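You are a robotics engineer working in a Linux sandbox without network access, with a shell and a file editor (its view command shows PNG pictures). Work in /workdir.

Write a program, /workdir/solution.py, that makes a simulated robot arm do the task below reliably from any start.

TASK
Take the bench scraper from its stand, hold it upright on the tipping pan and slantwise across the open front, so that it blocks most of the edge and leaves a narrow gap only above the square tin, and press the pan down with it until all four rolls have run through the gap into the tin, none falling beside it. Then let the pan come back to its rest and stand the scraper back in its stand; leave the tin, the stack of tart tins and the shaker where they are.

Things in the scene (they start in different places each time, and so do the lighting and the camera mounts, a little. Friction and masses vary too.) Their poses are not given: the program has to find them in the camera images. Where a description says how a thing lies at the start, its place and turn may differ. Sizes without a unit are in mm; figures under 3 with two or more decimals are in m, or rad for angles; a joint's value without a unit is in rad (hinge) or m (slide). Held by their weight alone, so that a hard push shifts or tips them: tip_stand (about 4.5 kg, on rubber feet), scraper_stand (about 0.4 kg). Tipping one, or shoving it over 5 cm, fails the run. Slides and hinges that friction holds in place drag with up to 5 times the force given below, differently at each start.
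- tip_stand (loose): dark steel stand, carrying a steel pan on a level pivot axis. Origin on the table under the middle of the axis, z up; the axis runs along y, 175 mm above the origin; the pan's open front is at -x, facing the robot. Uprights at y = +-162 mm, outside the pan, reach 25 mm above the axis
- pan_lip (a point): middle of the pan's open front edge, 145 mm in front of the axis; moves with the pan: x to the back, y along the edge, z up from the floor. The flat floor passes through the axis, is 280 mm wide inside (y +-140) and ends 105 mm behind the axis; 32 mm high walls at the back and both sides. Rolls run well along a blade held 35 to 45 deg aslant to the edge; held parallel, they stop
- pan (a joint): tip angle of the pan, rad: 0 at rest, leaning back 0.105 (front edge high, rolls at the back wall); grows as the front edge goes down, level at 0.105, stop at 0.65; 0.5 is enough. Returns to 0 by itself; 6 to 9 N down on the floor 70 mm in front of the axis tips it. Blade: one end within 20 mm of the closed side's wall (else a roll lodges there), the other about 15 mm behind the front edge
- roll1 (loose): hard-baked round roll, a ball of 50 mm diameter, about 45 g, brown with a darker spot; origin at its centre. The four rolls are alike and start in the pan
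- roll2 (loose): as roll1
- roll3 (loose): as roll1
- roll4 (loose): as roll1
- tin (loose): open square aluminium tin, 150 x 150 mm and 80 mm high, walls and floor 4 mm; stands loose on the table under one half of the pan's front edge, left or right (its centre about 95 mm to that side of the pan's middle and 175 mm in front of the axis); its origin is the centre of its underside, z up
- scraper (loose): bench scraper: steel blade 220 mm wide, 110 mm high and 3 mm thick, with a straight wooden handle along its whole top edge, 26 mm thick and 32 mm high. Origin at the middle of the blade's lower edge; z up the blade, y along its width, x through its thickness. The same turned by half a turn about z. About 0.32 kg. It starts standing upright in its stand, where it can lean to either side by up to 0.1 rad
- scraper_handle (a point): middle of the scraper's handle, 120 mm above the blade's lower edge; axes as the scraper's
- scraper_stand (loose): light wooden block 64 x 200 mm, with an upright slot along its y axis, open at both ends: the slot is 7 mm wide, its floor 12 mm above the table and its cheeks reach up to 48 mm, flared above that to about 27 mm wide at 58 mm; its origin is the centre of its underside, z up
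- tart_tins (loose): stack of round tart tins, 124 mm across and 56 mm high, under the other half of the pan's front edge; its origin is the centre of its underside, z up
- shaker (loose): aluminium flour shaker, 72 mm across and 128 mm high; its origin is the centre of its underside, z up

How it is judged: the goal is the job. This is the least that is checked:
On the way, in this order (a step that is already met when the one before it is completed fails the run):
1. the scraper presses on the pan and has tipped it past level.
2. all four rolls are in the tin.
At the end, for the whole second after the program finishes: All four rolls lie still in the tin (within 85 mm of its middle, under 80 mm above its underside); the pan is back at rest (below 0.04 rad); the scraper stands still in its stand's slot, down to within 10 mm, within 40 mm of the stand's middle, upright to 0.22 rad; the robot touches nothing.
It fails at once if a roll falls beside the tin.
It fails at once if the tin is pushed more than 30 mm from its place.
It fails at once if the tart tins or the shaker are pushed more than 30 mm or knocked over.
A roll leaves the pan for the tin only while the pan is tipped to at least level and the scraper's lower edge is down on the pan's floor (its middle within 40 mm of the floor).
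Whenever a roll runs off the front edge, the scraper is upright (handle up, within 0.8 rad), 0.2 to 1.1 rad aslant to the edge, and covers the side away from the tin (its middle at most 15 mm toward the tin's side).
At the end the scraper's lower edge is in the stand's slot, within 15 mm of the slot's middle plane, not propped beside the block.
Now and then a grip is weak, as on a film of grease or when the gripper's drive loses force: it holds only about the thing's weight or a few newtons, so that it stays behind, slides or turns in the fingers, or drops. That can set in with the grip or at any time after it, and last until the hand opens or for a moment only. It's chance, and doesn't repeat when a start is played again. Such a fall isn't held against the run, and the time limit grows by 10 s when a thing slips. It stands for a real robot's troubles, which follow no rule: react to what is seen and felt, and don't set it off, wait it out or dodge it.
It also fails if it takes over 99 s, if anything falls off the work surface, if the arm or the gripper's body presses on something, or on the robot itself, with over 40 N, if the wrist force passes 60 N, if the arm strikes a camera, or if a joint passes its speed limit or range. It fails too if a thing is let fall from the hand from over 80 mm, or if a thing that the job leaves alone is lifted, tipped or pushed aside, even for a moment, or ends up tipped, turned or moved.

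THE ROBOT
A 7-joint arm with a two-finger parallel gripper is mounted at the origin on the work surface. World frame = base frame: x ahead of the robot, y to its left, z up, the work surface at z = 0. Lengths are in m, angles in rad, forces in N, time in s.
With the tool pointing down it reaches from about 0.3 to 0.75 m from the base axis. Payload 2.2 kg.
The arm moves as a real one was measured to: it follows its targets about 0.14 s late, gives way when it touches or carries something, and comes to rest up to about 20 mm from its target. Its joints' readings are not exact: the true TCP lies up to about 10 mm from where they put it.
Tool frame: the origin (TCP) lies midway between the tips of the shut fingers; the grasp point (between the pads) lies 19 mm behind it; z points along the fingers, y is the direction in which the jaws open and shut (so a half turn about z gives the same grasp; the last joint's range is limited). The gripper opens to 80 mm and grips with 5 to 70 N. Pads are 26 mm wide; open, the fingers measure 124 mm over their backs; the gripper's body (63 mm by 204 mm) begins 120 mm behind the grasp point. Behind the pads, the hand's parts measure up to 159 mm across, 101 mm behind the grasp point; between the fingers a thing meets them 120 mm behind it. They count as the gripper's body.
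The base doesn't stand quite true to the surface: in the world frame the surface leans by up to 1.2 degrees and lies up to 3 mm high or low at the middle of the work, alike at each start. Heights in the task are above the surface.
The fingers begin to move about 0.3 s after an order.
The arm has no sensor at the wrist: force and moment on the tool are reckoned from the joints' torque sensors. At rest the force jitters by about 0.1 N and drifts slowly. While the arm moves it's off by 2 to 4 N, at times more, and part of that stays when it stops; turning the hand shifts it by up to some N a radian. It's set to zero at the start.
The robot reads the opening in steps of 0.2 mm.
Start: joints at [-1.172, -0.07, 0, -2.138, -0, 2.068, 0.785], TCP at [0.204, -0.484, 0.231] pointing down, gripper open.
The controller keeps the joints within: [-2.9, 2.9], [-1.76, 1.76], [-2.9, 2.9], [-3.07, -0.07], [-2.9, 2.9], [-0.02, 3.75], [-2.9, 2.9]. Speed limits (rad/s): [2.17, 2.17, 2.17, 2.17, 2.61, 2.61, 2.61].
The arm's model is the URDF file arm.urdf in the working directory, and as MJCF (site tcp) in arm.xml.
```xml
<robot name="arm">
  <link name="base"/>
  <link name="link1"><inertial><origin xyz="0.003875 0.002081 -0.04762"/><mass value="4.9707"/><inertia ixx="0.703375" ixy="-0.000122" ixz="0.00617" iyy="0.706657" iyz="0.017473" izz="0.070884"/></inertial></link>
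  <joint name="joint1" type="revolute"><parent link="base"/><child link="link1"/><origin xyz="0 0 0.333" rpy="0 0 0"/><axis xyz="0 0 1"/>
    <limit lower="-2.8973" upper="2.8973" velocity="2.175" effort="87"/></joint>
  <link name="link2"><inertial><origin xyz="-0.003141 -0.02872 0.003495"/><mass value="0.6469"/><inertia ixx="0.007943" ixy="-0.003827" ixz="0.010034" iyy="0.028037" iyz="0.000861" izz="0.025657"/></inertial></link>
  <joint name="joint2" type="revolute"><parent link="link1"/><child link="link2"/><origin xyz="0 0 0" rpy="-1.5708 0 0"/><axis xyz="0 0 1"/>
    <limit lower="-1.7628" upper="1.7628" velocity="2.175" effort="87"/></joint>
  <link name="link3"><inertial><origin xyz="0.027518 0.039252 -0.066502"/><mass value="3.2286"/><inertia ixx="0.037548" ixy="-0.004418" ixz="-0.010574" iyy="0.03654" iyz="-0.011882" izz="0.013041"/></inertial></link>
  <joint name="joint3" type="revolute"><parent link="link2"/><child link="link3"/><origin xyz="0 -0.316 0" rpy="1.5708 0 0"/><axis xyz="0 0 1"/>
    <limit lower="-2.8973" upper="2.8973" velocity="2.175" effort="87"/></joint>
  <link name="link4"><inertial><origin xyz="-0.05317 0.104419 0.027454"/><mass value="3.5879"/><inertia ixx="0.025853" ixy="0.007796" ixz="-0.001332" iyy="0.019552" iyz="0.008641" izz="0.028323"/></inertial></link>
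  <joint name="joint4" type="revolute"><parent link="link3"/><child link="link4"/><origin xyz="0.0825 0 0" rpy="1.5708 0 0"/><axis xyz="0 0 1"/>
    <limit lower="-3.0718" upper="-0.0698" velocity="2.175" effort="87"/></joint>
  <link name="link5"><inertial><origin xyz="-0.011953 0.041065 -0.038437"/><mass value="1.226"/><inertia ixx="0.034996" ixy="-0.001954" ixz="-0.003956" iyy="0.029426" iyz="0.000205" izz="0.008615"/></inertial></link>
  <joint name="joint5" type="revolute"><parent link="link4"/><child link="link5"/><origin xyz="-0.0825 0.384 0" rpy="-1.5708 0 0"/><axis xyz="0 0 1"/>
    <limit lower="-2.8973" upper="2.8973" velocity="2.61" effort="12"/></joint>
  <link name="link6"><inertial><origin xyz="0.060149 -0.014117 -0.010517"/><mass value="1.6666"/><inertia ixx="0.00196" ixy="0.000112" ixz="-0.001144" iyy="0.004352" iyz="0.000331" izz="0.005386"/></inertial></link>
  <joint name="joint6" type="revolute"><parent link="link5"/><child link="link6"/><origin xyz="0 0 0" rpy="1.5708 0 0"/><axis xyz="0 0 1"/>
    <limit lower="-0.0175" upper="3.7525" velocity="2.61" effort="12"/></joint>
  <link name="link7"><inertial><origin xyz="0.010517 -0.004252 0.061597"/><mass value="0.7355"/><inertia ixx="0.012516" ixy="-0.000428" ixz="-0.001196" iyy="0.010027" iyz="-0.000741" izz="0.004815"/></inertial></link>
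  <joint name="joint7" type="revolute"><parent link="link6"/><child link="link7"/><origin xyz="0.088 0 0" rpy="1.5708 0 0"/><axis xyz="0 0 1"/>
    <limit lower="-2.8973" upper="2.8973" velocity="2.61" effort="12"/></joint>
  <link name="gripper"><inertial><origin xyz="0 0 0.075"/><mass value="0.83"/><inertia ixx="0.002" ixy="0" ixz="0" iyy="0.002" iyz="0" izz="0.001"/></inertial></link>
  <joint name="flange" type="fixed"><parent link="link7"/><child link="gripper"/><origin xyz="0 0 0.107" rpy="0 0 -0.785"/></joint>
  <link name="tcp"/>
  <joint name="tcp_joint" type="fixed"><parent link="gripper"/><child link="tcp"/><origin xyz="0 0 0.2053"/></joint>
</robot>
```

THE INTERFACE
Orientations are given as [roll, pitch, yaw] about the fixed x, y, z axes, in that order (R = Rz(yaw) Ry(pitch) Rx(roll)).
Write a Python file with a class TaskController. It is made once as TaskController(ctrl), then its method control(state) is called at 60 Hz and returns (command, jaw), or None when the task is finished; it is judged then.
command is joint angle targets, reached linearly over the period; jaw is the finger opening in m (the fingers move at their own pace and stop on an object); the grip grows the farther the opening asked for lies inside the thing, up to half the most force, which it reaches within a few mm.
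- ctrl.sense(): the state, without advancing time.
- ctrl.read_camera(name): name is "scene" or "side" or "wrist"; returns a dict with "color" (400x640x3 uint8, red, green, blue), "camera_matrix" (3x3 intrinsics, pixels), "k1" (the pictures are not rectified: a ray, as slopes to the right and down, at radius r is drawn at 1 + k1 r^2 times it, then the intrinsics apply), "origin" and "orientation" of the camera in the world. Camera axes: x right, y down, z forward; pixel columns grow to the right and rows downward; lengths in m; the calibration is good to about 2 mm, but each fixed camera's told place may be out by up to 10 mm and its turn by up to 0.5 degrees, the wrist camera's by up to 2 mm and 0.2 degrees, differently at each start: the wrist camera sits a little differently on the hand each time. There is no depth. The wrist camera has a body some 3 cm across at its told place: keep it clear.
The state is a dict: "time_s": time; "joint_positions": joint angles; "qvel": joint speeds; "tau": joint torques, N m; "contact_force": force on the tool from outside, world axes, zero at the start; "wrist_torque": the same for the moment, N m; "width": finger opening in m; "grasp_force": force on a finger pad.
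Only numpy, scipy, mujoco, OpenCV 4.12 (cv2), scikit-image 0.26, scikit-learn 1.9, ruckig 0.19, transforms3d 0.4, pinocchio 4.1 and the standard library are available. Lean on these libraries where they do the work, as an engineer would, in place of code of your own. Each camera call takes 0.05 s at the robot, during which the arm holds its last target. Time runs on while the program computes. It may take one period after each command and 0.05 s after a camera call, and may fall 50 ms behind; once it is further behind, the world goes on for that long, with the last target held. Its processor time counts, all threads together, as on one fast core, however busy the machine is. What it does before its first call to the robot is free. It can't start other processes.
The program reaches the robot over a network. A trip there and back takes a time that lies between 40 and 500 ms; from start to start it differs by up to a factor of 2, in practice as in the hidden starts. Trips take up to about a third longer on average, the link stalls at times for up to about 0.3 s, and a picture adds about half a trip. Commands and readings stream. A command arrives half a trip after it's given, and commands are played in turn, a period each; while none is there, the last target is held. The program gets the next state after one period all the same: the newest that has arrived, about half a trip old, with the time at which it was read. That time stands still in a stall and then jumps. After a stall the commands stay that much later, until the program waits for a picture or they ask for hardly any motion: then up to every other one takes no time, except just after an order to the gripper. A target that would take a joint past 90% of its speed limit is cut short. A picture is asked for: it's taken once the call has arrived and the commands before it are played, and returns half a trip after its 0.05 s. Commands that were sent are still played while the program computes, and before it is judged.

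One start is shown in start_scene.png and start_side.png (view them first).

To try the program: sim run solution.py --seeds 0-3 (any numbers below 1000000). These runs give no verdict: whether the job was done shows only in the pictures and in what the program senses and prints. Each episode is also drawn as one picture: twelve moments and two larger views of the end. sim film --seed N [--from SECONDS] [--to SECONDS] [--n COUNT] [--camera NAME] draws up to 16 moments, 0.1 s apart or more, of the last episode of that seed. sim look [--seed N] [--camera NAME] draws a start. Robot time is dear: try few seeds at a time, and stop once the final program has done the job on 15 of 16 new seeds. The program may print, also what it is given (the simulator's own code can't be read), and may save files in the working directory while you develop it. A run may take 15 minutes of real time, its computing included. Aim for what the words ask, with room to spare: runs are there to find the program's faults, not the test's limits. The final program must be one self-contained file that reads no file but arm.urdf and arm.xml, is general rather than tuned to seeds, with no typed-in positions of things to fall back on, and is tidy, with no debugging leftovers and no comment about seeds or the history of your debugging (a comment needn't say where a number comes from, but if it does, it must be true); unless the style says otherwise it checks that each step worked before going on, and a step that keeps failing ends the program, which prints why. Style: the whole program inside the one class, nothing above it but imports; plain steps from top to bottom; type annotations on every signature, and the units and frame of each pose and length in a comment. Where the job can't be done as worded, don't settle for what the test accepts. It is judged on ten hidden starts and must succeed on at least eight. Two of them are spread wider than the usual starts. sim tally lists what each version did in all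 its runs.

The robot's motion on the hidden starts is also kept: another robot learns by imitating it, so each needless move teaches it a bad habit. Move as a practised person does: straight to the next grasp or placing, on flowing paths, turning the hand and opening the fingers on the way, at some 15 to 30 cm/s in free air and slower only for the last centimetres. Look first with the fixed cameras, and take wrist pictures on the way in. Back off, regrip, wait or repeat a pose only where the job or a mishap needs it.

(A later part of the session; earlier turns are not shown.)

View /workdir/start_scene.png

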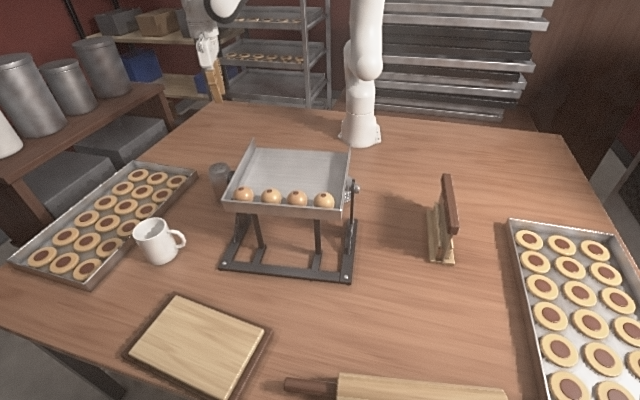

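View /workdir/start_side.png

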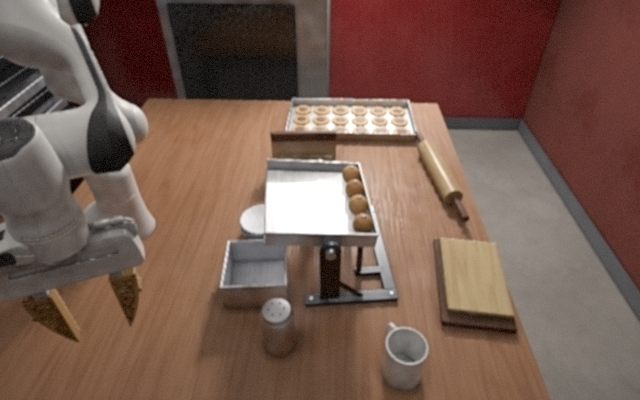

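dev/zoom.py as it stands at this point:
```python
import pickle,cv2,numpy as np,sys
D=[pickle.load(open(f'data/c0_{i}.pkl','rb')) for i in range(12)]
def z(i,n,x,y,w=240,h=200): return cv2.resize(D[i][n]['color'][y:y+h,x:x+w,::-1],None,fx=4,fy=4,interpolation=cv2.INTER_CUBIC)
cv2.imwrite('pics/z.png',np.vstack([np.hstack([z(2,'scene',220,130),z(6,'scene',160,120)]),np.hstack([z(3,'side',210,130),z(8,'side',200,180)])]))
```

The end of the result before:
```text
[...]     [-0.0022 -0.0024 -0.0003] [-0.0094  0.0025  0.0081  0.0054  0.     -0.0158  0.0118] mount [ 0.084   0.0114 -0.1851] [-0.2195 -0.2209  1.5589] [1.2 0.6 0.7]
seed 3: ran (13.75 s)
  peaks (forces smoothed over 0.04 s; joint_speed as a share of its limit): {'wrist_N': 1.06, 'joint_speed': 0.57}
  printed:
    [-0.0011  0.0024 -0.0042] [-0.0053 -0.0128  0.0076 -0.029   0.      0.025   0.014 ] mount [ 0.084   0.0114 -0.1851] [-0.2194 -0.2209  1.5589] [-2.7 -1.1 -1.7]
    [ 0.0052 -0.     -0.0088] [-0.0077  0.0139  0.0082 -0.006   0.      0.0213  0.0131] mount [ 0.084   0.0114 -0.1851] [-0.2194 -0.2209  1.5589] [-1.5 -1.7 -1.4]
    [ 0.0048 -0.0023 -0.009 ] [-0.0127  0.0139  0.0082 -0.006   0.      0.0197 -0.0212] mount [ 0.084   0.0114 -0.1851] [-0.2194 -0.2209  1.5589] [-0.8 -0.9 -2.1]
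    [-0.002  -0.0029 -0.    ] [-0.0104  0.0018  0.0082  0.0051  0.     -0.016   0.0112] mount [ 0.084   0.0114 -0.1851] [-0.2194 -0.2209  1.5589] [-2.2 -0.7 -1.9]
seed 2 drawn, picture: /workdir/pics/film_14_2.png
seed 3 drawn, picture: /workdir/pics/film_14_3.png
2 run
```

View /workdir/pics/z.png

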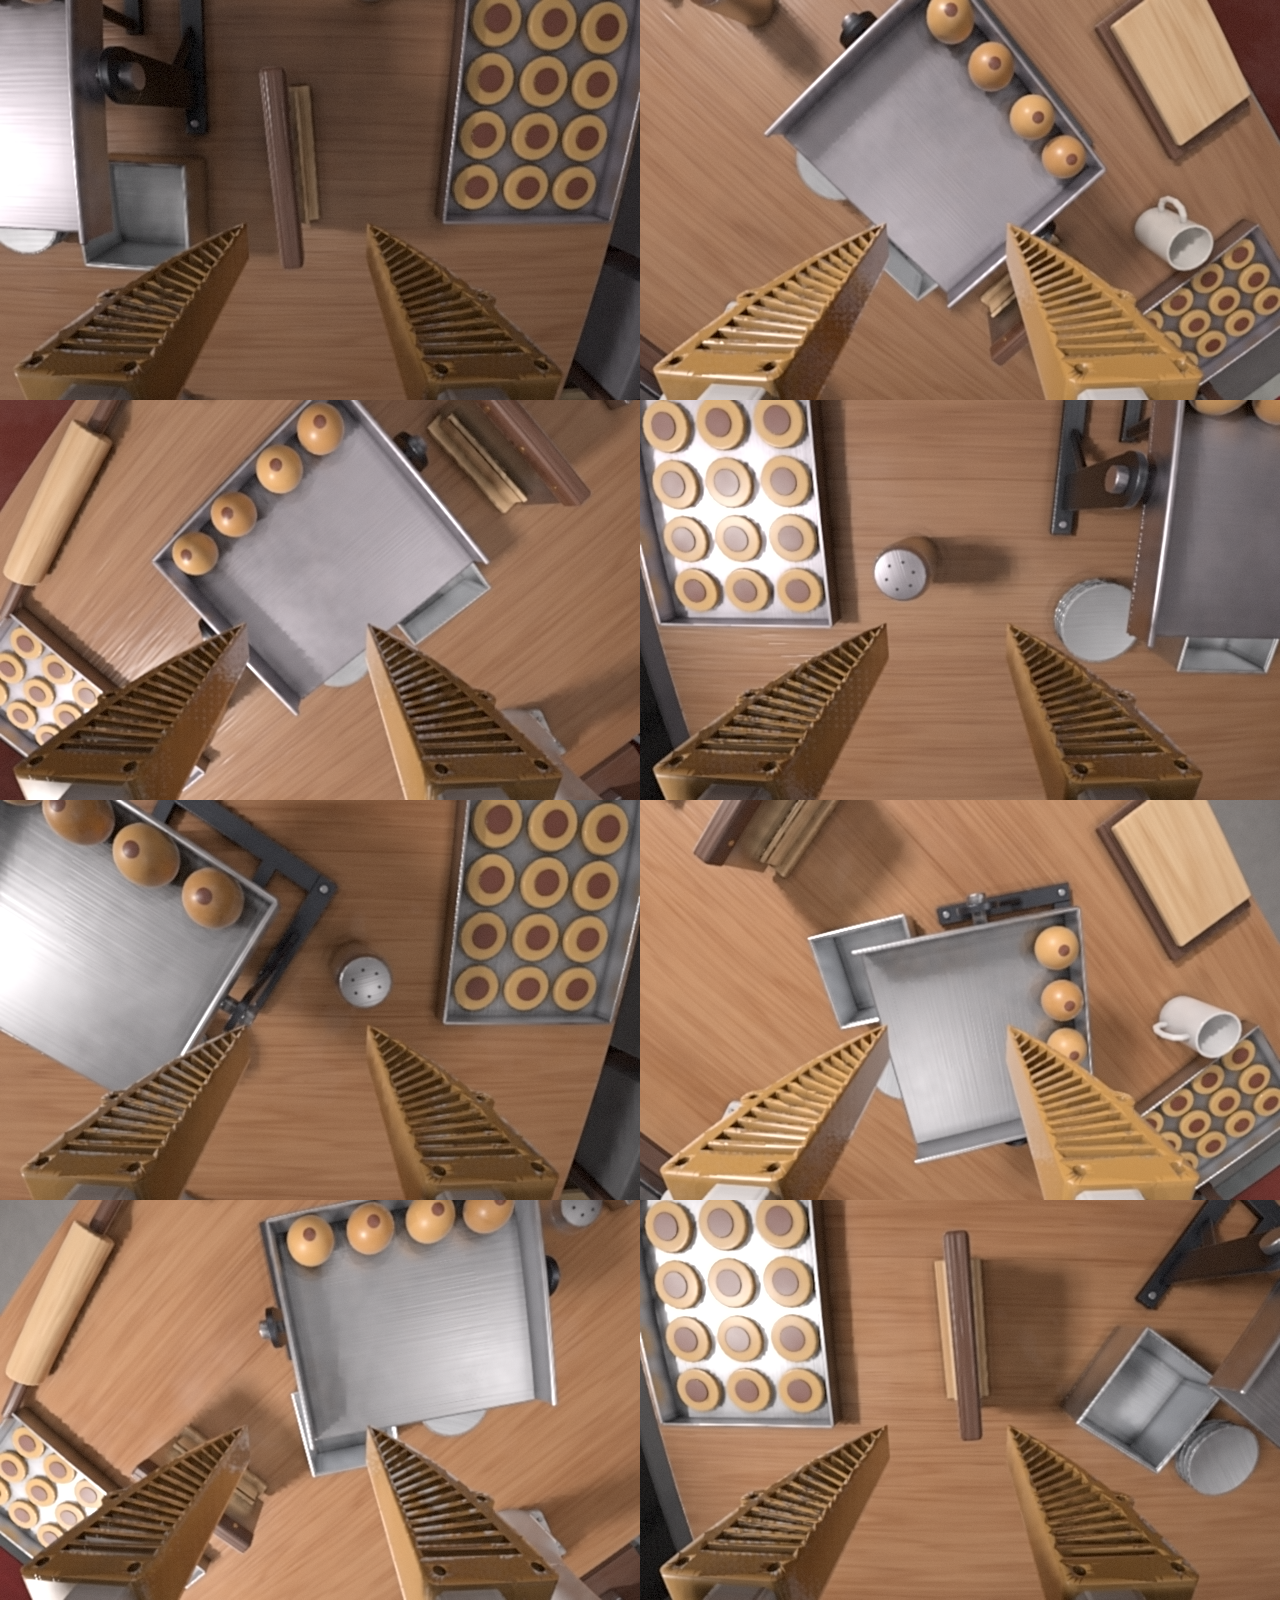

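```bash
cd /workdir; cat > dev/plot.py <<'E'
import numpy as np,cv2
def plot(panels,fn,W=1500,H=170):
    ims=[]
    for title,series in panels:
        im=np.full((H,W,3),255,np.uint8)
        xs=np.concatenate([s[0] for s in series]); ys=np.concatenate([s[1] for s in series])
        x0,x1,y0,y1=xs.min(),xs.max(),ys.min(),ys.max()+1e-9
        X=lambda x:(x-x0)/(x1-x0)*(W-70)+60; Y=lambda y:H-10-(y-y0)/(y1-y0)*(H-25)
        for t in range(int(np.ceil(x0)),int(x1)+1):
            cv2.line(im,(int(X(t)),0),(int(X(t)),H),(225,225,225)); cv2.putText(im,str(t),(int(X(t)),H-2),0,.35,(0,0,0))
        if y0<0<y1: cv2.line(im,(60,int(Y(0))),(W,int(Y(0))),(180,180,180))
        for s,c in zip(series,[(0,0,220),(0,150,0),(220,0,0),(0,0,0),(200,0,200),(0,160,200),(160,160,0)]):
            cv2.polylines(im,[np.c_[X(s[0]),Y(s[1])].astype(np.int32)],False,c,1,cv2.LINE_AA)
        cv2.putText(im,title,(70,12),0,.45,(0,0,0)); cv2.putText(im,'%.3f'%y1,(0,18),0,.4,(0,0,0)); cv2.putText(im,'%.3f'%y0,(0,H-8),0,.4,(0,0,0))
        im[-1]=0; ims.append(im)
    cv2.imwrite(fn,np.vstack(ims))
E
python - <<'E'
import sys; sys.path.insert(0,'dev')
from plot import plot
import pickle,numpy as np
d=pickle.load(open('data/c1_0.pkl','rb')); L=d['log']
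t=np.array([s['time_s'] for q,s in L]); qc=np.array([q for q,s in L]); qm=np.array([s['joint_positions'] for q,s in L]); v=np.array([s['qvel'] for q,s in L])
print(np.diff(t).round(3)[:330])
n=np.arange(len(t))/60
# error against delayed command
for j in range(7):
    best=[]
    for k in range(4,30):
        e=qm[k:,j]-qc[:-k,j]; A=np.c_[np.tanh(v[k:,j]/.02),np.ones(len(e))]
        c,res=np.linalg.lstsq(A,e,rcond=None)[:2]; best.append((np.std(e-A@c),k,c))
    print(j,min(best,key=lambda a:a[0]))
k=12
plot([(f'j{j+1}',[(n[k:],qm[k:,j]-qc[:-k,j]),(n,v[:,j]*.03),(n,np.gradient(qc[:,j])*60*.03)]) for j in range(7)]+[('F',[(n,np.array([s['contact_force'][i] for q,s in L])) for i in range(3)])],'pics/z.png')
E
```

View /workdir/pics/z.png

```text
[0.458 0.017 0.017 0.017 0.017 0.017 0.017 0.017 0.017 0.017 0.017 0.017
 0.017 0.017 0.008 0.017 0.025 0.017 0.017 0.017 0.017 0.017 0.017 0.008
 0.017 0.025 0.017 0.017 0.017 0.017 0.017 0.017 0.017 0.017 0.008 0.017
 0.025 0.017 0.008 0.008 0.017 0.017 0.017 0.033 0.017 0.008 0.017 0.017
 0.025 0.017 0.017 0.017 0.017 0.017 0.017 0.017 0.017 0.017 0.017 0.008
 0.017 0.017 0.017 0.017 0.008 0.017 0.033 0.017 0.017 0.017 0.017 0.017
 0.008 0.017 0.025 0.017 0.017 0.017 0.017 0.017 0.017 0.017 0.017 0.017
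 0.017 0.017 0.017 0.017 0.017 0.017 0.008 0.017 0.025 0.017 0.017 0.008
 0.017 0.017 0.017 0.017 0.017 0.017 0.017 0.017 0.017 0.017 0.025 0.017
 0.008 0.    0.017 0.017 0.042 0.008 0.017 0.025 0.017 0.017 0.017 0.017
 0.017 0.017 0.    0.008 0.017 0.042 0.008 0.017 0.017 0.025 0.017 0.017
 0.017 0.008 0.017 0.025 0.017 0.017 0.017 0.017 0.017 0.017 0.008 0.017
 0.017 0.017 0.017 0.025 0.017 0.    0.017 0.017 0.017 0.017 0.025 0.017
 0.017 0.017 0.017 0.017 0.267 0.042 0.008 0.017 0.017 0.    0.017 0.025
 0.017 0.033 0.017 0.017 0.017 0.017 0.017 0.017 0.017 0.017 0.017 0.017
 0.008 0.017 0.025 0.017 0.017 0.017 0.017 0.017 0.017 0.017 0.017 0.008
 0.017 0.017 0.025 0.017 0.017 0.017 0.017 0.017 0.008 0.017 0.017 0.017
 0.017 0.025 0.017 0.017 0.017 0.008 0.017 0.017 0.017 0.017 0.017 0.017
 0.025 0.017 0.017 0.017 0.017 0.017 0.017 0.017 0.017 0.    0.017 0.017
 0.008 0.017 0.017 0.042 0.017 0.017 0.017 0.017 0.017 0.017 0.017 0.017
 0.017 0.017 0.017 0.017 0.017 0.017 0.017 0.008 0.017 0.017 0.017 0.017
 0.017 0.017 0.017 0.017 0.017 0.017 0.017 0.017 0.017 0.017 0.017 0.017
 0.025 0.017 0.017 0.017 0.008 0.017 0.008 0.017 0.017 0.017 0.017 0.033
 0.017 0.017 0.017 0.008 0.017 0.025 0.017 0.008 0.017 0.017 0.017 0.017
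 0.017 0.017 0.017 0.017 0.017 0.025 0.017 0.017 0.017 0.    0.017 0.017
 0.017 0.017 0.025 0.017 0.025 0.017 0.017 0.017 0.017 0.017 0.017 0.017
 0.017 0.017 0.017 0.017 0.017 0.008 0.    0.017 0.308 0.017 0.017 0.017
 0.017 0.017 0.017 0.017 0.017 0.017]
0 (np.float64(0.003860450548207758), 18, array([-0.00442026, -0.00846123]))
1 (np.float64(0.00995428567924029), 20, array([-0.01266381,  0.00598375]))
2 (np.float64(0.0006853105138872834), 29, array([-0.01055164,  0.0080986 ]))
3 (np.float64(0.009614374538044129), 23, array([-0.00889864, -0.00703774]))
4 (np.float64(1.4152381113205376e-05), 5, array([1.67282719e-05, 3.74459602e-06]))
5 (np.float64(0.009444778748335513), 17, array([-0.02226397,  0.01157264]))
6 (np.float64(0.017887677366464936), 22, array([-0.01118332, -0.00163585]))
```

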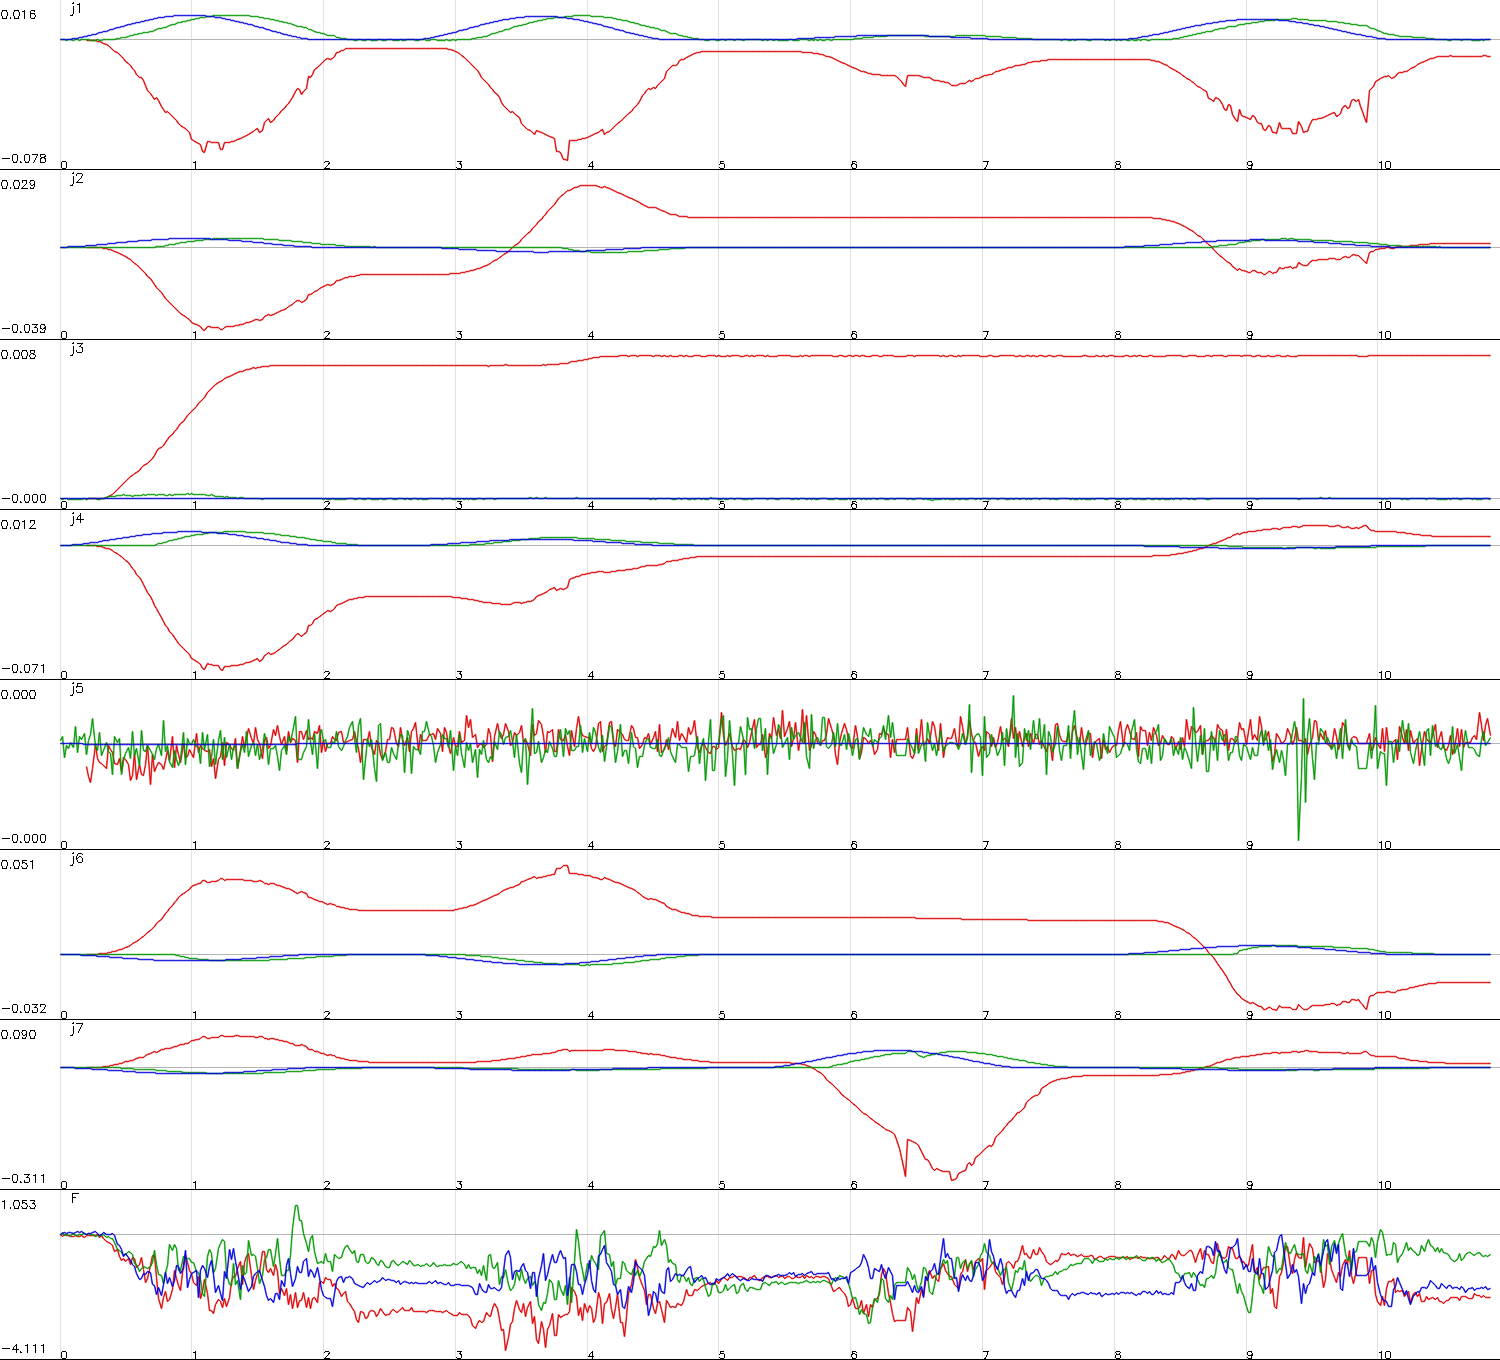

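```bash
cd /workdir; cat > dev/fitarm.py <<'E'
import sys; sys.path.insert(0,'dev')
from plot import plot
import pickle,numpy as np,mujoco
np.set_printoptions(precision=3,suppress=True,linewidth=160)
m=mujoco.MjModel.from_xml_path('arm.xml'); D=mujoco.MjData(m)
def jac(q,back=0):
    D.qpos[:]=q; mujoco.mj_kinematics(m,D); mujoco.mj_comPos(m,D); J=np.zeros((6,7))
    p=D.site_xpos[0]-back*D.site_xmat[0].reshape(3,3)[:,2]
    mujoco.mj_jac(m,D,J[:3],J[3:],p,m.site_bodyid[0]); return J
d=pickle.load(open('data/c1_0.pkl','rb')); L=d['log']
qc=np.array([q for q,s in L]); qm=np.array([s['joint_positions'] for q,s in L])
for back in [0,.1,.2053]:
  for kx in [400,750]:
    print(back,kx)
    for i in [159,319,479,len(L)-1]:
        J=jac(qm[i],back); K=J.T@np.diag([kx]*3+[15]*3)@J+np.diag([40,30,50,25,35,25,10])
        print(K@(qc[i]-qm[i]), np.sign((qm[i]-qm[i-60]).round(3)))
E
python dev/fitarm.py
```

```text
0 400
[ 0.079 -0.521 -0.516  1.743 -0.21  -0.319 -0.319] [ 1.  1.  0.  1.  0. -1. -1.]
[ 0.434 -2.44  -0.28   1.227 -0.067 -0.879 -0.321] [ 1. -1.  0.  1.  0. -1. -1.]
[ 0.843 -2.489 -0.074  1.331  0.344 -0.754  0.466] [1. 0. 0. 0. 0. 0. 1.]
[ 0.928 -0.316  0.1    0.531  0.055  0.996 -0.317] [ 1.  1.  0. -1.  0.  1. -1.]
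0 750
[-0.194 -1.428 -0.789  2.748 -0.33   0.064 -0.319] [ 1.  1.  0.  1.  0. -1. -1.]
[ 0.38  -4.229 -0.334  2.187 -0.095 -1.163 -0.321] [ 1. -1.  0.  1.  0. -1. -1.]
[ 1.356 -4.3    0.439  2.363  0.609 -0.983  0.466] [1. 0. 0. 0. 0. 0. 1.]
[ 1.198 -0.38   0.371  0.941  0.176  1.351 -0.317] [ 1.  1.  0. -1.  0.  1. -1.]
0.1 400
[ 0.088 -0.418 -0.503  1.748 -0.158 -0.338 -0.319] [ 1.  1.  0.  1.  0. -1. -1.]
[ 0.438 -2.637 -0.276  1.442 -0.055 -0.663 -0.321] [ 1. -1.  0.  1.  0. -1. -1.]
[ 0.847 -2.676 -0.071  1.516  0.243 -0.569  0.466] [1. 0. 0. 0. 0. 0. 1.]
[ 0.956 -0.209  0.12   0.27   0.014  0.758 -0.317] [ 1.  1.  0. -1.  0.  1. -1.]
0.1 750
[-0.176 -1.234 -0.765  2.758 -0.232  0.029 -0.319] [ 1.  1.  0.  1.  0. -1. -1.]
[ 0.388 -4.599 -0.326  2.59  -0.073 -0.758 -0.321] [ 1. -1.  0.  1.  0. -1. -1.]
[ 1.363 -4.651  0.445  2.708  0.421 -0.638  0.466] [1. 0. 0. 0. 0. 0. 1.]
[ 1.249 -0.18   0.409  0.451  0.098  0.906 -0.317] [ 1.  1.  0. -1.  0.  1. -1.]
0.2053 400
[ 0.099 -0.233 -0.489  1.678 -0.106 -0.434 -0.319] [ 1.  1.  0.  1.  0. -1. -1.]
[ 0.443 -2.833 -0.271  1.656 -0.044 -0.447 -0.321] [ 1. -1.  0.  1.  0. -1. -1.]
[ 0.851 -2.874 -0.067  1.711  0.136 -0.374  0.466] [1. 0. 0. 0. 0. 0. 1.]
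[ 0.984 -0.205  0.14   0.104 -0.039  0.618 -0.317] [ 1.  1.  0. -1.  0.  1. -1.]
0.2053 750
[-0.157 -0.887 -0.74   2.627 -0.135 -0.15  -0.319] [ 1.  1.  0.  1.  0. -1. -1.]
[ 0.396 -4.966 -0.318  2.993 -0.052 -0.354 -0.321] [ 1. -1.  0.  1.  0. -1. -1.]
[ 1.371 -5.022  0.451  3.074  0.219 -0.272  0.466] [1. 0. 0. 0. 0. 0. 1.]
[ 1.303 -0.173  0.446  0.14  -0.     0.643 -0.317] [ 1.  1.  0. -1.  0.  1. -1.]
```

```bash
cd /workdir; cat >> dev/fitarm.py <<'E'
print()
tau=np.array([s['tau'] for q,s in L]); v=np.array([s['qvel'] for q,s in L])
G=[]
for q in qm:
    D.qpos[:]=q; D.qvel[:]=0; mujoco.mj_forward(m,D); G.append(D.qfrc_bias.copy())
G=np.array(G); n=np.arange(len(G))/60
plot([(f'j{j+1}',[(n,tau[:,j]-G[:,j]),(n,v[:,j])]) for j in range(7)]+[('M',[(n,np.array([s['wrist_torque'][i] for q,s in L])) for i in range(3)])],'pics/z.png')
E
python dev/fitarm.py >/dev/null
```

View /workdir/pics/z.png

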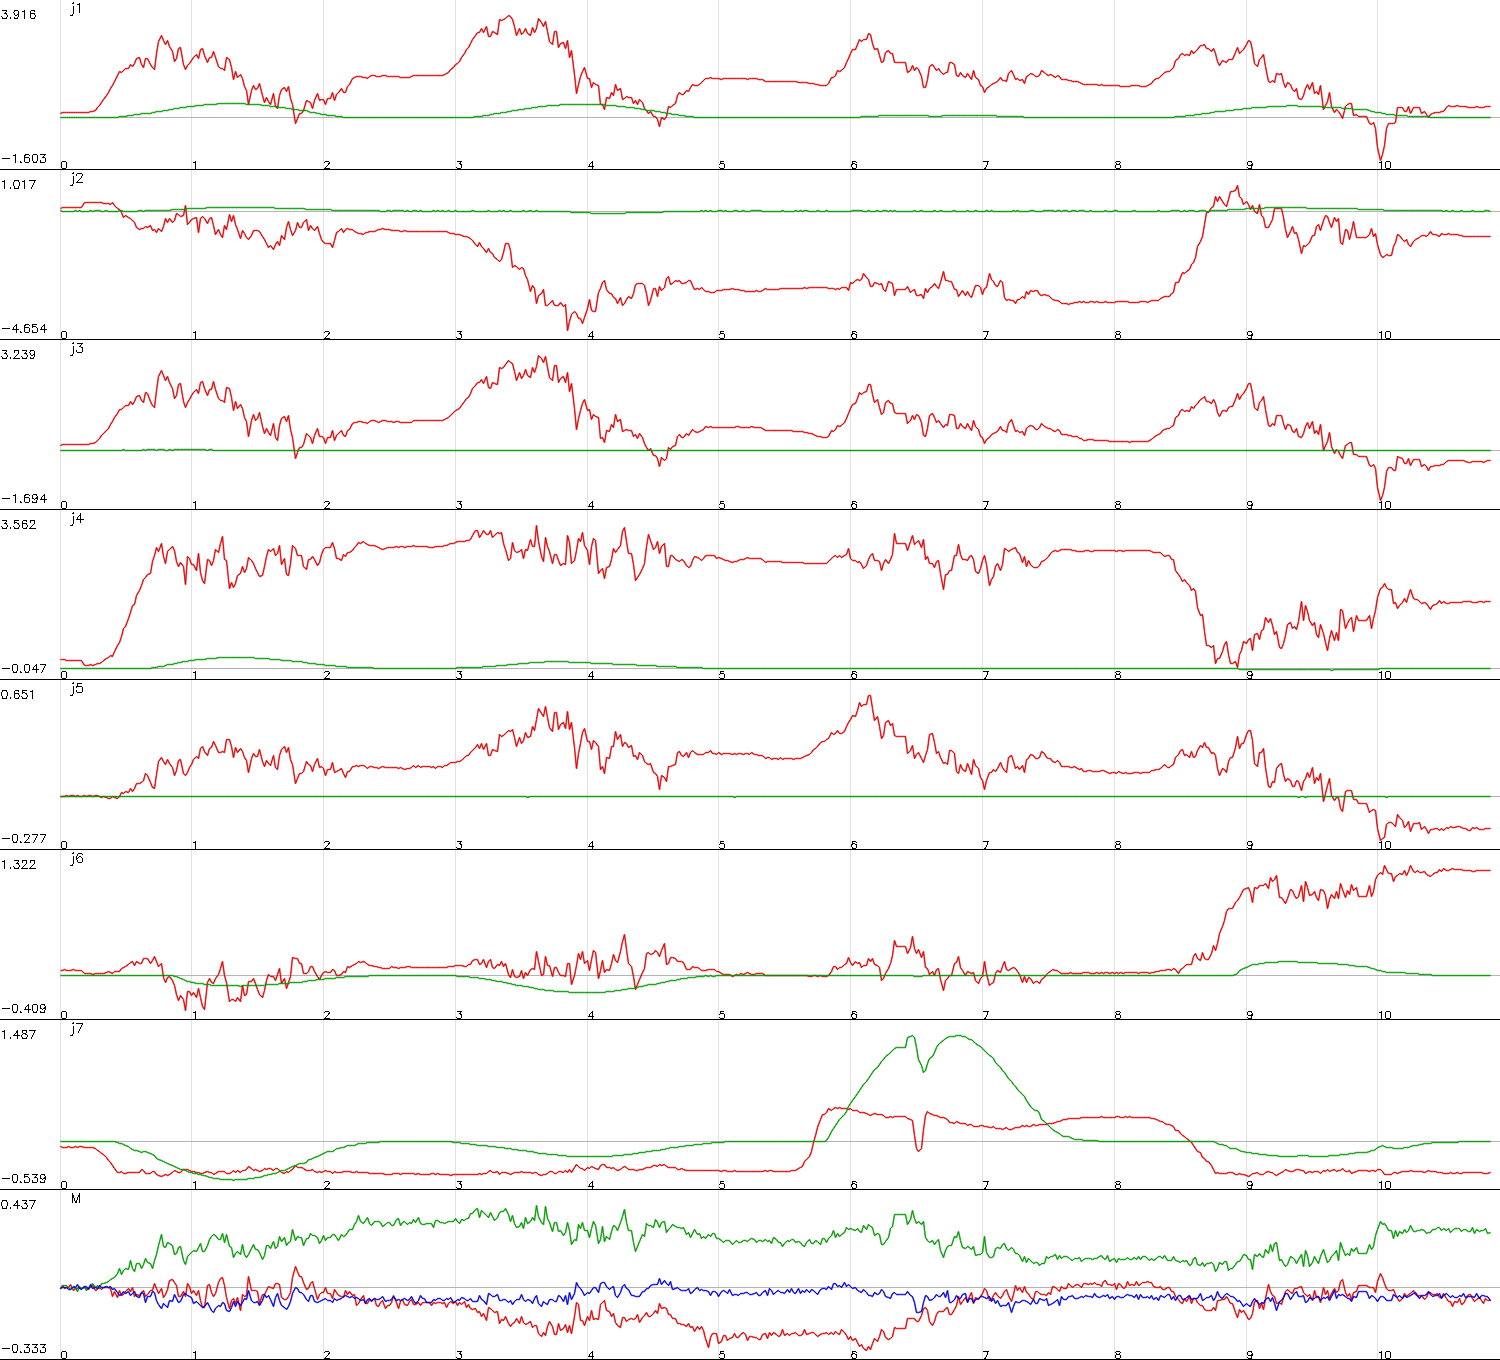

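```bash
cd /workdir; cat >> dev/fitarm.py <<'E'
W=np.array([np.r_[s['contact_force'],s['wrist_torque']] for q,s in L])
for back in [0,.019,.1,.2053]:
  U=np.array([tau[i]-G[i]+jac(qm[i],back).T@W[i] for i in range(len(L))])
  print(back,np.diff(U,axis=0).std(0))
  for i in [159,319,479,len(L)-1]: print(U[i-10:i].mean(0))
E
python dev/fitarm.py | tail -20
```

```text
0 [0.068 0.081 0.057 0.077 0.064 0.068 0.024]
[ 0.105  0.54  -0.52   1.356 -0.649 -0.805 -0.391]
[ 0.33  -2.013 -0.391  1.286 -0.575 -0.801 -0.386]
[ 0.705 -2.228 -0.214  1.5   -0.063 -0.572  0.387]
[ 0.737  0.581 -0.045 -0.369  0.083  0.107 -0.392]
0.019 [0.068 0.077 0.057 0.072 0.059 0.063 0.024]
[ 0.105  0.508 -0.516  1.387 -0.607 -0.773 -0.391]
[ 0.33  -2.04  -0.391  1.313 -0.538 -0.774 -0.386]
[ 0.705 -2.244 -0.214  1.516 -0.047 -0.556  0.387]
[ 0.737  0.538 -0.047 -0.327  0.072  0.149 -0.392]
0.1 [0.068 0.062 0.057 0.053 0.038 0.04  0.024]
[ 0.107  0.374 -0.502  1.523 -0.427 -0.638 -0.391]
[ 0.331 -2.155 -0.389  1.43  -0.378 -0.657 -0.386]
[ 0.705 -2.312 -0.213  1.585  0.024 -0.488  0.387]
[ 0.737  0.359 -0.053 -0.147  0.024  0.328 -0.392]
0.2053 [0.068 0.054 0.057 0.04  0.019 0.02  0.024]
[ 0.109  0.2   -0.484  1.699 -0.193 -0.461 -0.391]
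[ 0.331 -2.305 -0.387  1.582 -0.172 -0.505 -0.386]
[ 0.705 -2.401 -0.212  1.674  0.115 -0.398  0.387]
[ 0.738  0.125 -0.06   0.086 -0.038  0.562 -0.392]
```

```bash
cd /workdir; cat > dev/cap2.py <<'E'
import numpy as np, pickle, time, os, mujoco
from scipy.spatial.transform import Rotation as Ro
class TaskController:
    def __init__(s, ctrl):
        s.c=ctrl
        s.st=ctrl.sense(); s.q=s.st['joint_positions'].copy(); s.g=s.run(); s.log=[]
    def go(s,q1,T):
        q0=s.q; n=int(T*60); q1=np.array(q1)
        for i in range(1,n+1):
            u=i/n; s.q=q0+(q1-q0)*(10*u**3-15*u**4+6*u**5); yield
        for i in range(45): yield
    def run(s):
        for q,T in [([-.6,.0,.1,-1.8,.2,1.9,.3],1.8),([-.7,.15,.2,-1.7,.1,1.75,.5],1.5),([0,-.1,-.1,-1.9,.3,2.1,1.5],1.8),([.1,-.3,-.2,-2.2,-.1,2.3,1.3],1.8),([-.05,-.2,.1,-2.0,-.3,2.0,1.6],1.8),([.6,.2,-.1,-1.6,0,1.8,1.2],1.8),([.5,0,.0,-1.9,.1,1.9,1.4],1.8),([.4,.1,.1,-2.0,0,2.1,1.3],1.5)]:
            yield from s.go(q,T)
        pickle.dump({'log':s.log},open(f'data/c2.pkl','wb'))
    def control(s, st):
        s.st=st
        try: next(s.g)
        except StopIteration: return None
        s.log.append((s.q.copy(),st))
        return s.q,0.08
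E
sim run dev/cap2.py --seeds 4
cat > dev/fitarm2.py <<'E'
exec(open('dev/fitarm.py').read().split("d=pickle")[0])
A=[];b=[];P=[];R=[]
for fn in ['c1_0','c1_1','c2']:
    L=pickle.load(open(f'data/{fn}.pkl','rb'))['log']
    qc=np.array([q for q,s in L]); qm=np.array([s['joint_positions'] for q,s in L]); v=np.array([s['qvel'] for q,s in L]); U=[]
    for i,(q,s) in enumerate(L):
        J=jac(qm[i],.2053); D.qvel[:]=0; mujoco.mj_forward(m,D)
        u=s['tau']-D.qfrc_bias+J.T@np.r_[s['contact_force'],s['wrist_torque']]; U.append(u)
        if i>40 and np.abs(qc[i]-qc[i-35]).max()<1e-6:
            e=qc[i]-qm[i]; A.append(np.c_[np.diag(e),J[:3].T@J[:3]@e,J[3:].T@J[3:]@e]); b.append(u)
    R.append((qm,v,np.array(U)))
A=np.vstack(A); b=np.concatenate(b); k=np.linalg.lstsq(A,b,rcond=None)[0]; print(k,(A@k-b).reshape(-1,7).std(0),(A@k-b).reshape(-1,7).mean(0))
qm,v,U=R[2]; n=np.arange(len(U))/60
plot([(f'j{j+1}',[(n,U[:,j]),(n,v[:,j]*3),(n,qm[:,j]-qm[0,j])]) for j in range(7)],'pics/z.png')
E
python dev/fitarm2.py
```

View /workdir/pics/z.png

```text
seed 4: ran (21.21 s)
  peaks (forces smoothed over 0.04 s; joint_speed as a share of its limit): {'wrist_N': 1.67, 'joint_speed': 0.4}
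seed 4 drawn, picture: /workdir/pics/film_15_4.png
1 run
[ 42.902  33.225  44.12   30.847  36.463  24.298  15.535 270.626   7.19 ] [0.076 0.311 0.069 0.239 0.198 0.219 0.064] [ 0.089 -0.165  0.096 -0.123  0.084  0.099  0.086]
```

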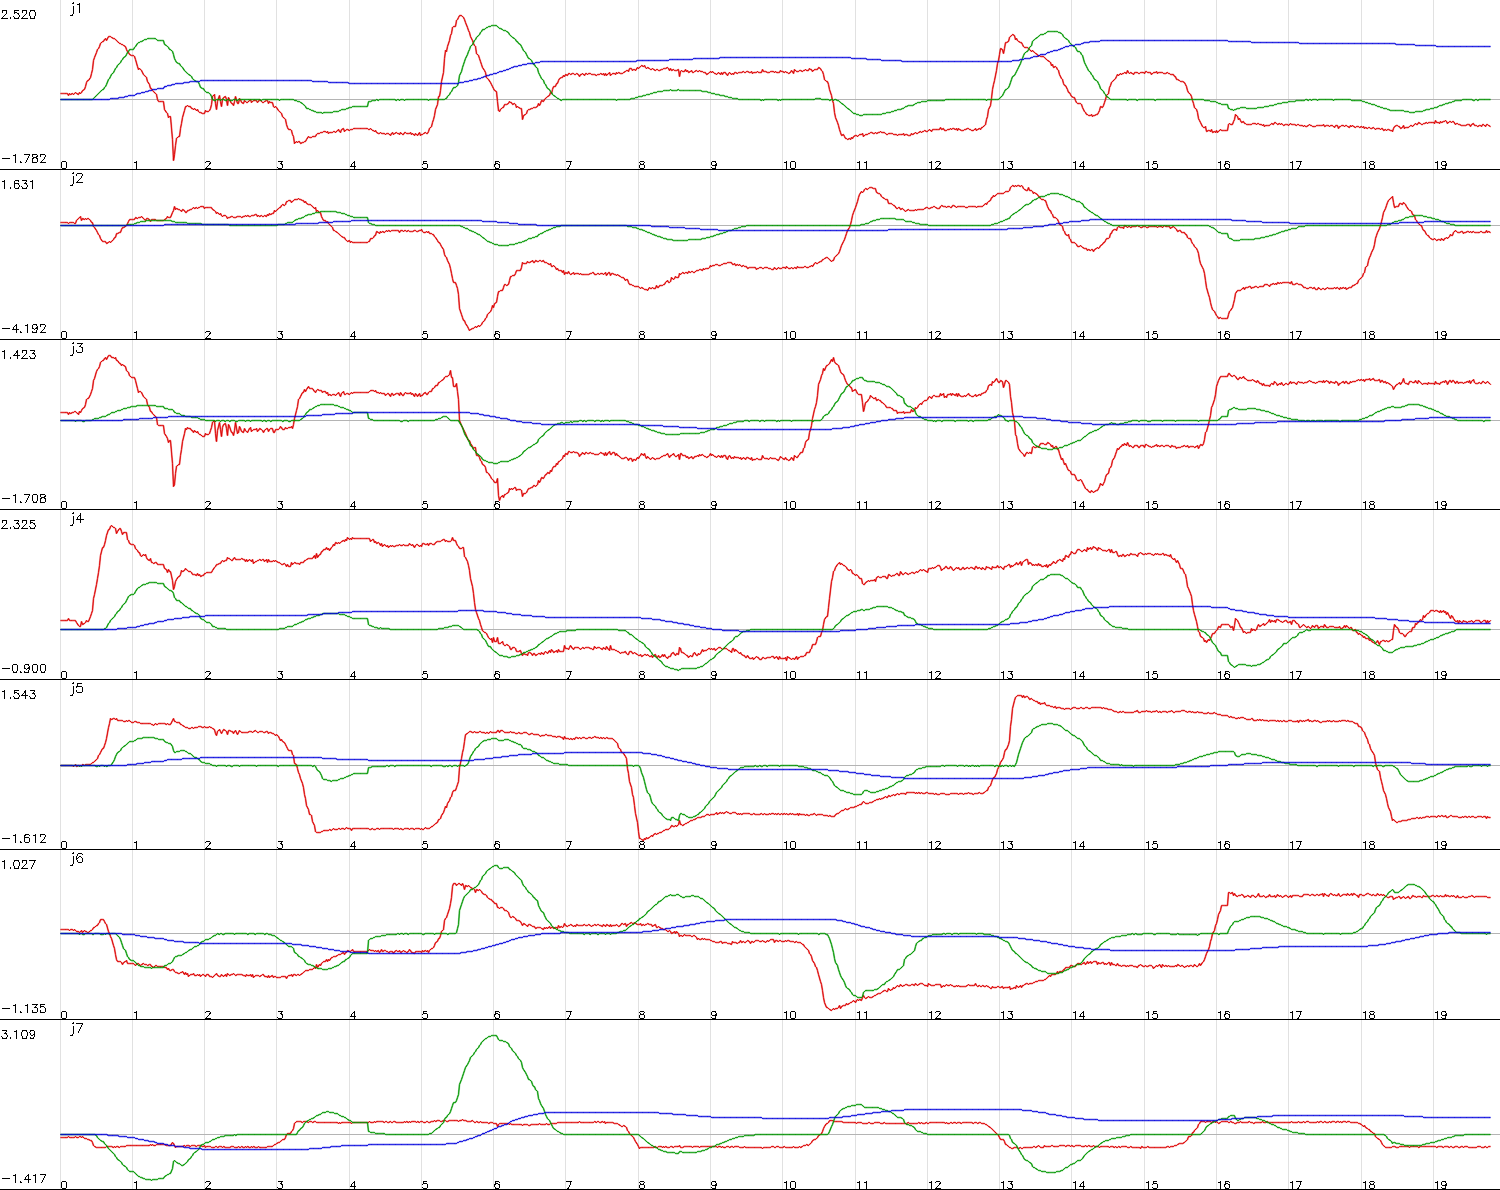

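```bash
cd /workdir; cat > dev/fitarm2.py <<'E'
exec(open('dev/fitarm.py').read().split("d=pickle")[0])
for back in [.2053,.1,0]:
  A=[];b=[];P=[];R=[]
  for ep,fn in enumerate(['c1_0','c1_1','c2']):
    L=pickle.load(open(f'data/{fn}.pkl','rb'))['log']
    qc=np.array([q for q,s in L]); qm=np.array([s['joint_positions'] for q,s in L]); v=np.array([s['qvel'] for q,s in L]); U=[]
    for i,(q,s) in enumerate(L):
        J=jac(qm[i],.2053); D.qvel[:]=0; mujoco.mj_forward(m,D)
        u=s['tau']-D.qfrc_bias+J.T@np.r_[s['contact_force'],s['wrist_torque']]; U.append(u)
        J=jac(qm[i],back)
        if i>40 and np.abs(qc[i]-qc[i-35]).max()<1e-6:
            e=qc[i]-qm[i]; o=np.zeros((7,21)); o[:,ep*7:ep*7+7]=np.eye(7)
            A.append(np.c_[np.diag(e),J.T*(J@e),o]); b.append(u)
    R.append((qm,v,np.array(U)))
  A=np.vstack(A); b=np.concatenate(b); k=np.linalg.lstsq(A,b,rcond=None)[0]; print(back,k[:13],'\n',k[13:].reshape(3,7),(A@k-b).reshape(-1,7).std(0))
# friction
X=[];Y=[];S=[]
for qm,v,U in R:
    from scipy.ndimage import gaussian_filter1d as gf
    a=gf(v,4,axis=0,order=1)*60
    for i in range(len(qm)):
        D.qpos[:]=qm[i]; D.qvel[:]=v[i]; D.qacc[:]=a[i]; mujoco.mj_inverse(m,D); t=D.qfrc_inverse.copy()
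        D.qvel[:]=0; mujoco.mj_forward(m,D); g=D.qfrc_bias.copy()
        X.append(np.r_[qm[i],g]); Y.append(U[i]-(t-g)); S.append(v[i])
X,Y,S=map(np.array,(X,Y,S))
for j in range(7):
    ok=np.abs(S[:,j])>.02
    for name,F in [('const',np.c_[np.sign(S[:,j]),S[:,j],np.ones(len(X))]),('g',np.c_[np.sign(S[:,j]),S[:,j],np.ones(len(X)),X[:,7+j]]),('q',np.c_[np.sign(S[:,j]),S[:,j],np.ones(len(X)),X[:,:7]])]:
        c=np.linalg.lstsq(F[ok],Y[ok,j],rcond=None)[0]; print(j+1,name,c,(F[ok]@c-Y[ok,j]).std().round(3))
E
python dev/fitarm2.py
```

```text
0.2053 [ 43.32   46.645  43.589  19.829  46.239  34.492  13.26  266.953 253.306 267.679  -2.506 -17.109  10.376] 
 [[-0.077  0.026 -0.096  0.386 -0.108  0.143 -0.081]
 [-0.079  0.034 -0.099  0.383 -0.106  0.141 -0.078]
 [-0.096  0.197 -0.091  0.207 -0.075  0.001 -0.088]] [0.053 0.226 0.045 0.168 0.213 0.159 0.063]
0.1 [ 39.213  64.428  47.571  19.036  52.589  38.451  15.668  81.895 136.908 198.19  -11.921 -30.415   7.235] 
 [[ 0.033 -0.206  0.006  0.579 -0.127  0.21  -0.088]
 [ 0.02  -0.2   -0.006  0.578 -0.126  0.209 -0.084]
 [-0.095  0.038 -0.083  0.345 -0.06   0.077 -0.094]] [0.083 0.263 0.094 0.197 0.219 0.163 0.093]
0 [ 42.521  71.404  44.048  16.536  59.285  42.409  17.251  47.764  58.861 132.853 -20.209 -41.496   5.116] 
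 [[ 0.038 -0.4    0.012  0.789 -0.137  0.3   -0.092]
 [ 0.021 -0.396 -0.005  0.79  -0.136  0.3   -0.088]
 [-0.082 -0.129 -0.06   0.525 -0.043  0.161 -0.098]] [0.095 0.29  0.131 0.217 0.231 0.166 0.118]
1 const [ 0.89  -0.611 -0.007] 0.357
1 g [ 0.89  -0.611 -0.007  0.   ] 0.357
1 q [ 0.932 -0.417  0.14   0.624 -0.47   0.642  1.347  0.495  1.37  -0.261] 0.239
2 const [ 1.415 -0.235 -1.055] 0.257
2 g [ 1.413 -0.164  0.759  0.059] 0.158
2 q [ 1.413 -0.112 -3.089  0.006 -0.987  0.415  1.247 -0.548  2.246  0.021] 0.103
3 const [ 0.645  0.39  -0.099] 0.357
3 g [ 0.632  0.449 -0.083 -0.094] 0.355
3 q [ 0.866  0.09   1.376  0.687 -1.435  0.738  3.518  0.55   2.8   -0.354] 0.182
4 const [0.798 0.518 0.768] 0.212
4 g [ 0.814  0.219 13.832 -0.562] 0.15
4 q [ 0.806  0.302  2.04  -0.033  1.102 -0.063 -1.385  0.226 -2.001  0.023] 0.069
5 const [ 0.987  0.517 -0.034] 0.234
5 g [ 1.052  0.192  0.911 -1.56 ] 0.113
5 q [ 1.127 -0.149  0.336  0.205 -0.433  0.373  0.338 -1.471  0.224 -0.135] 0.072
6 const [ 0.417  0.422 -0.045] 0.209
6 g [ 0.456  0.102  2.64  -1.076] 0.057
6 q [ 0.483 -0.069  0.155 -0.108  1.864 -0.191 -1.698  0.095 -1.793  0.094] 0.032
7 const [ 0.387 -0.058  0.007] 0.024
7 g [ 0.388 -0.059  0.008  0.211] 0.024
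7 q [ 0.386 -0.053  0.015 -0.03   0.057 -0.073 -0.1    0.029 -0.114  0.022] 0.02
```

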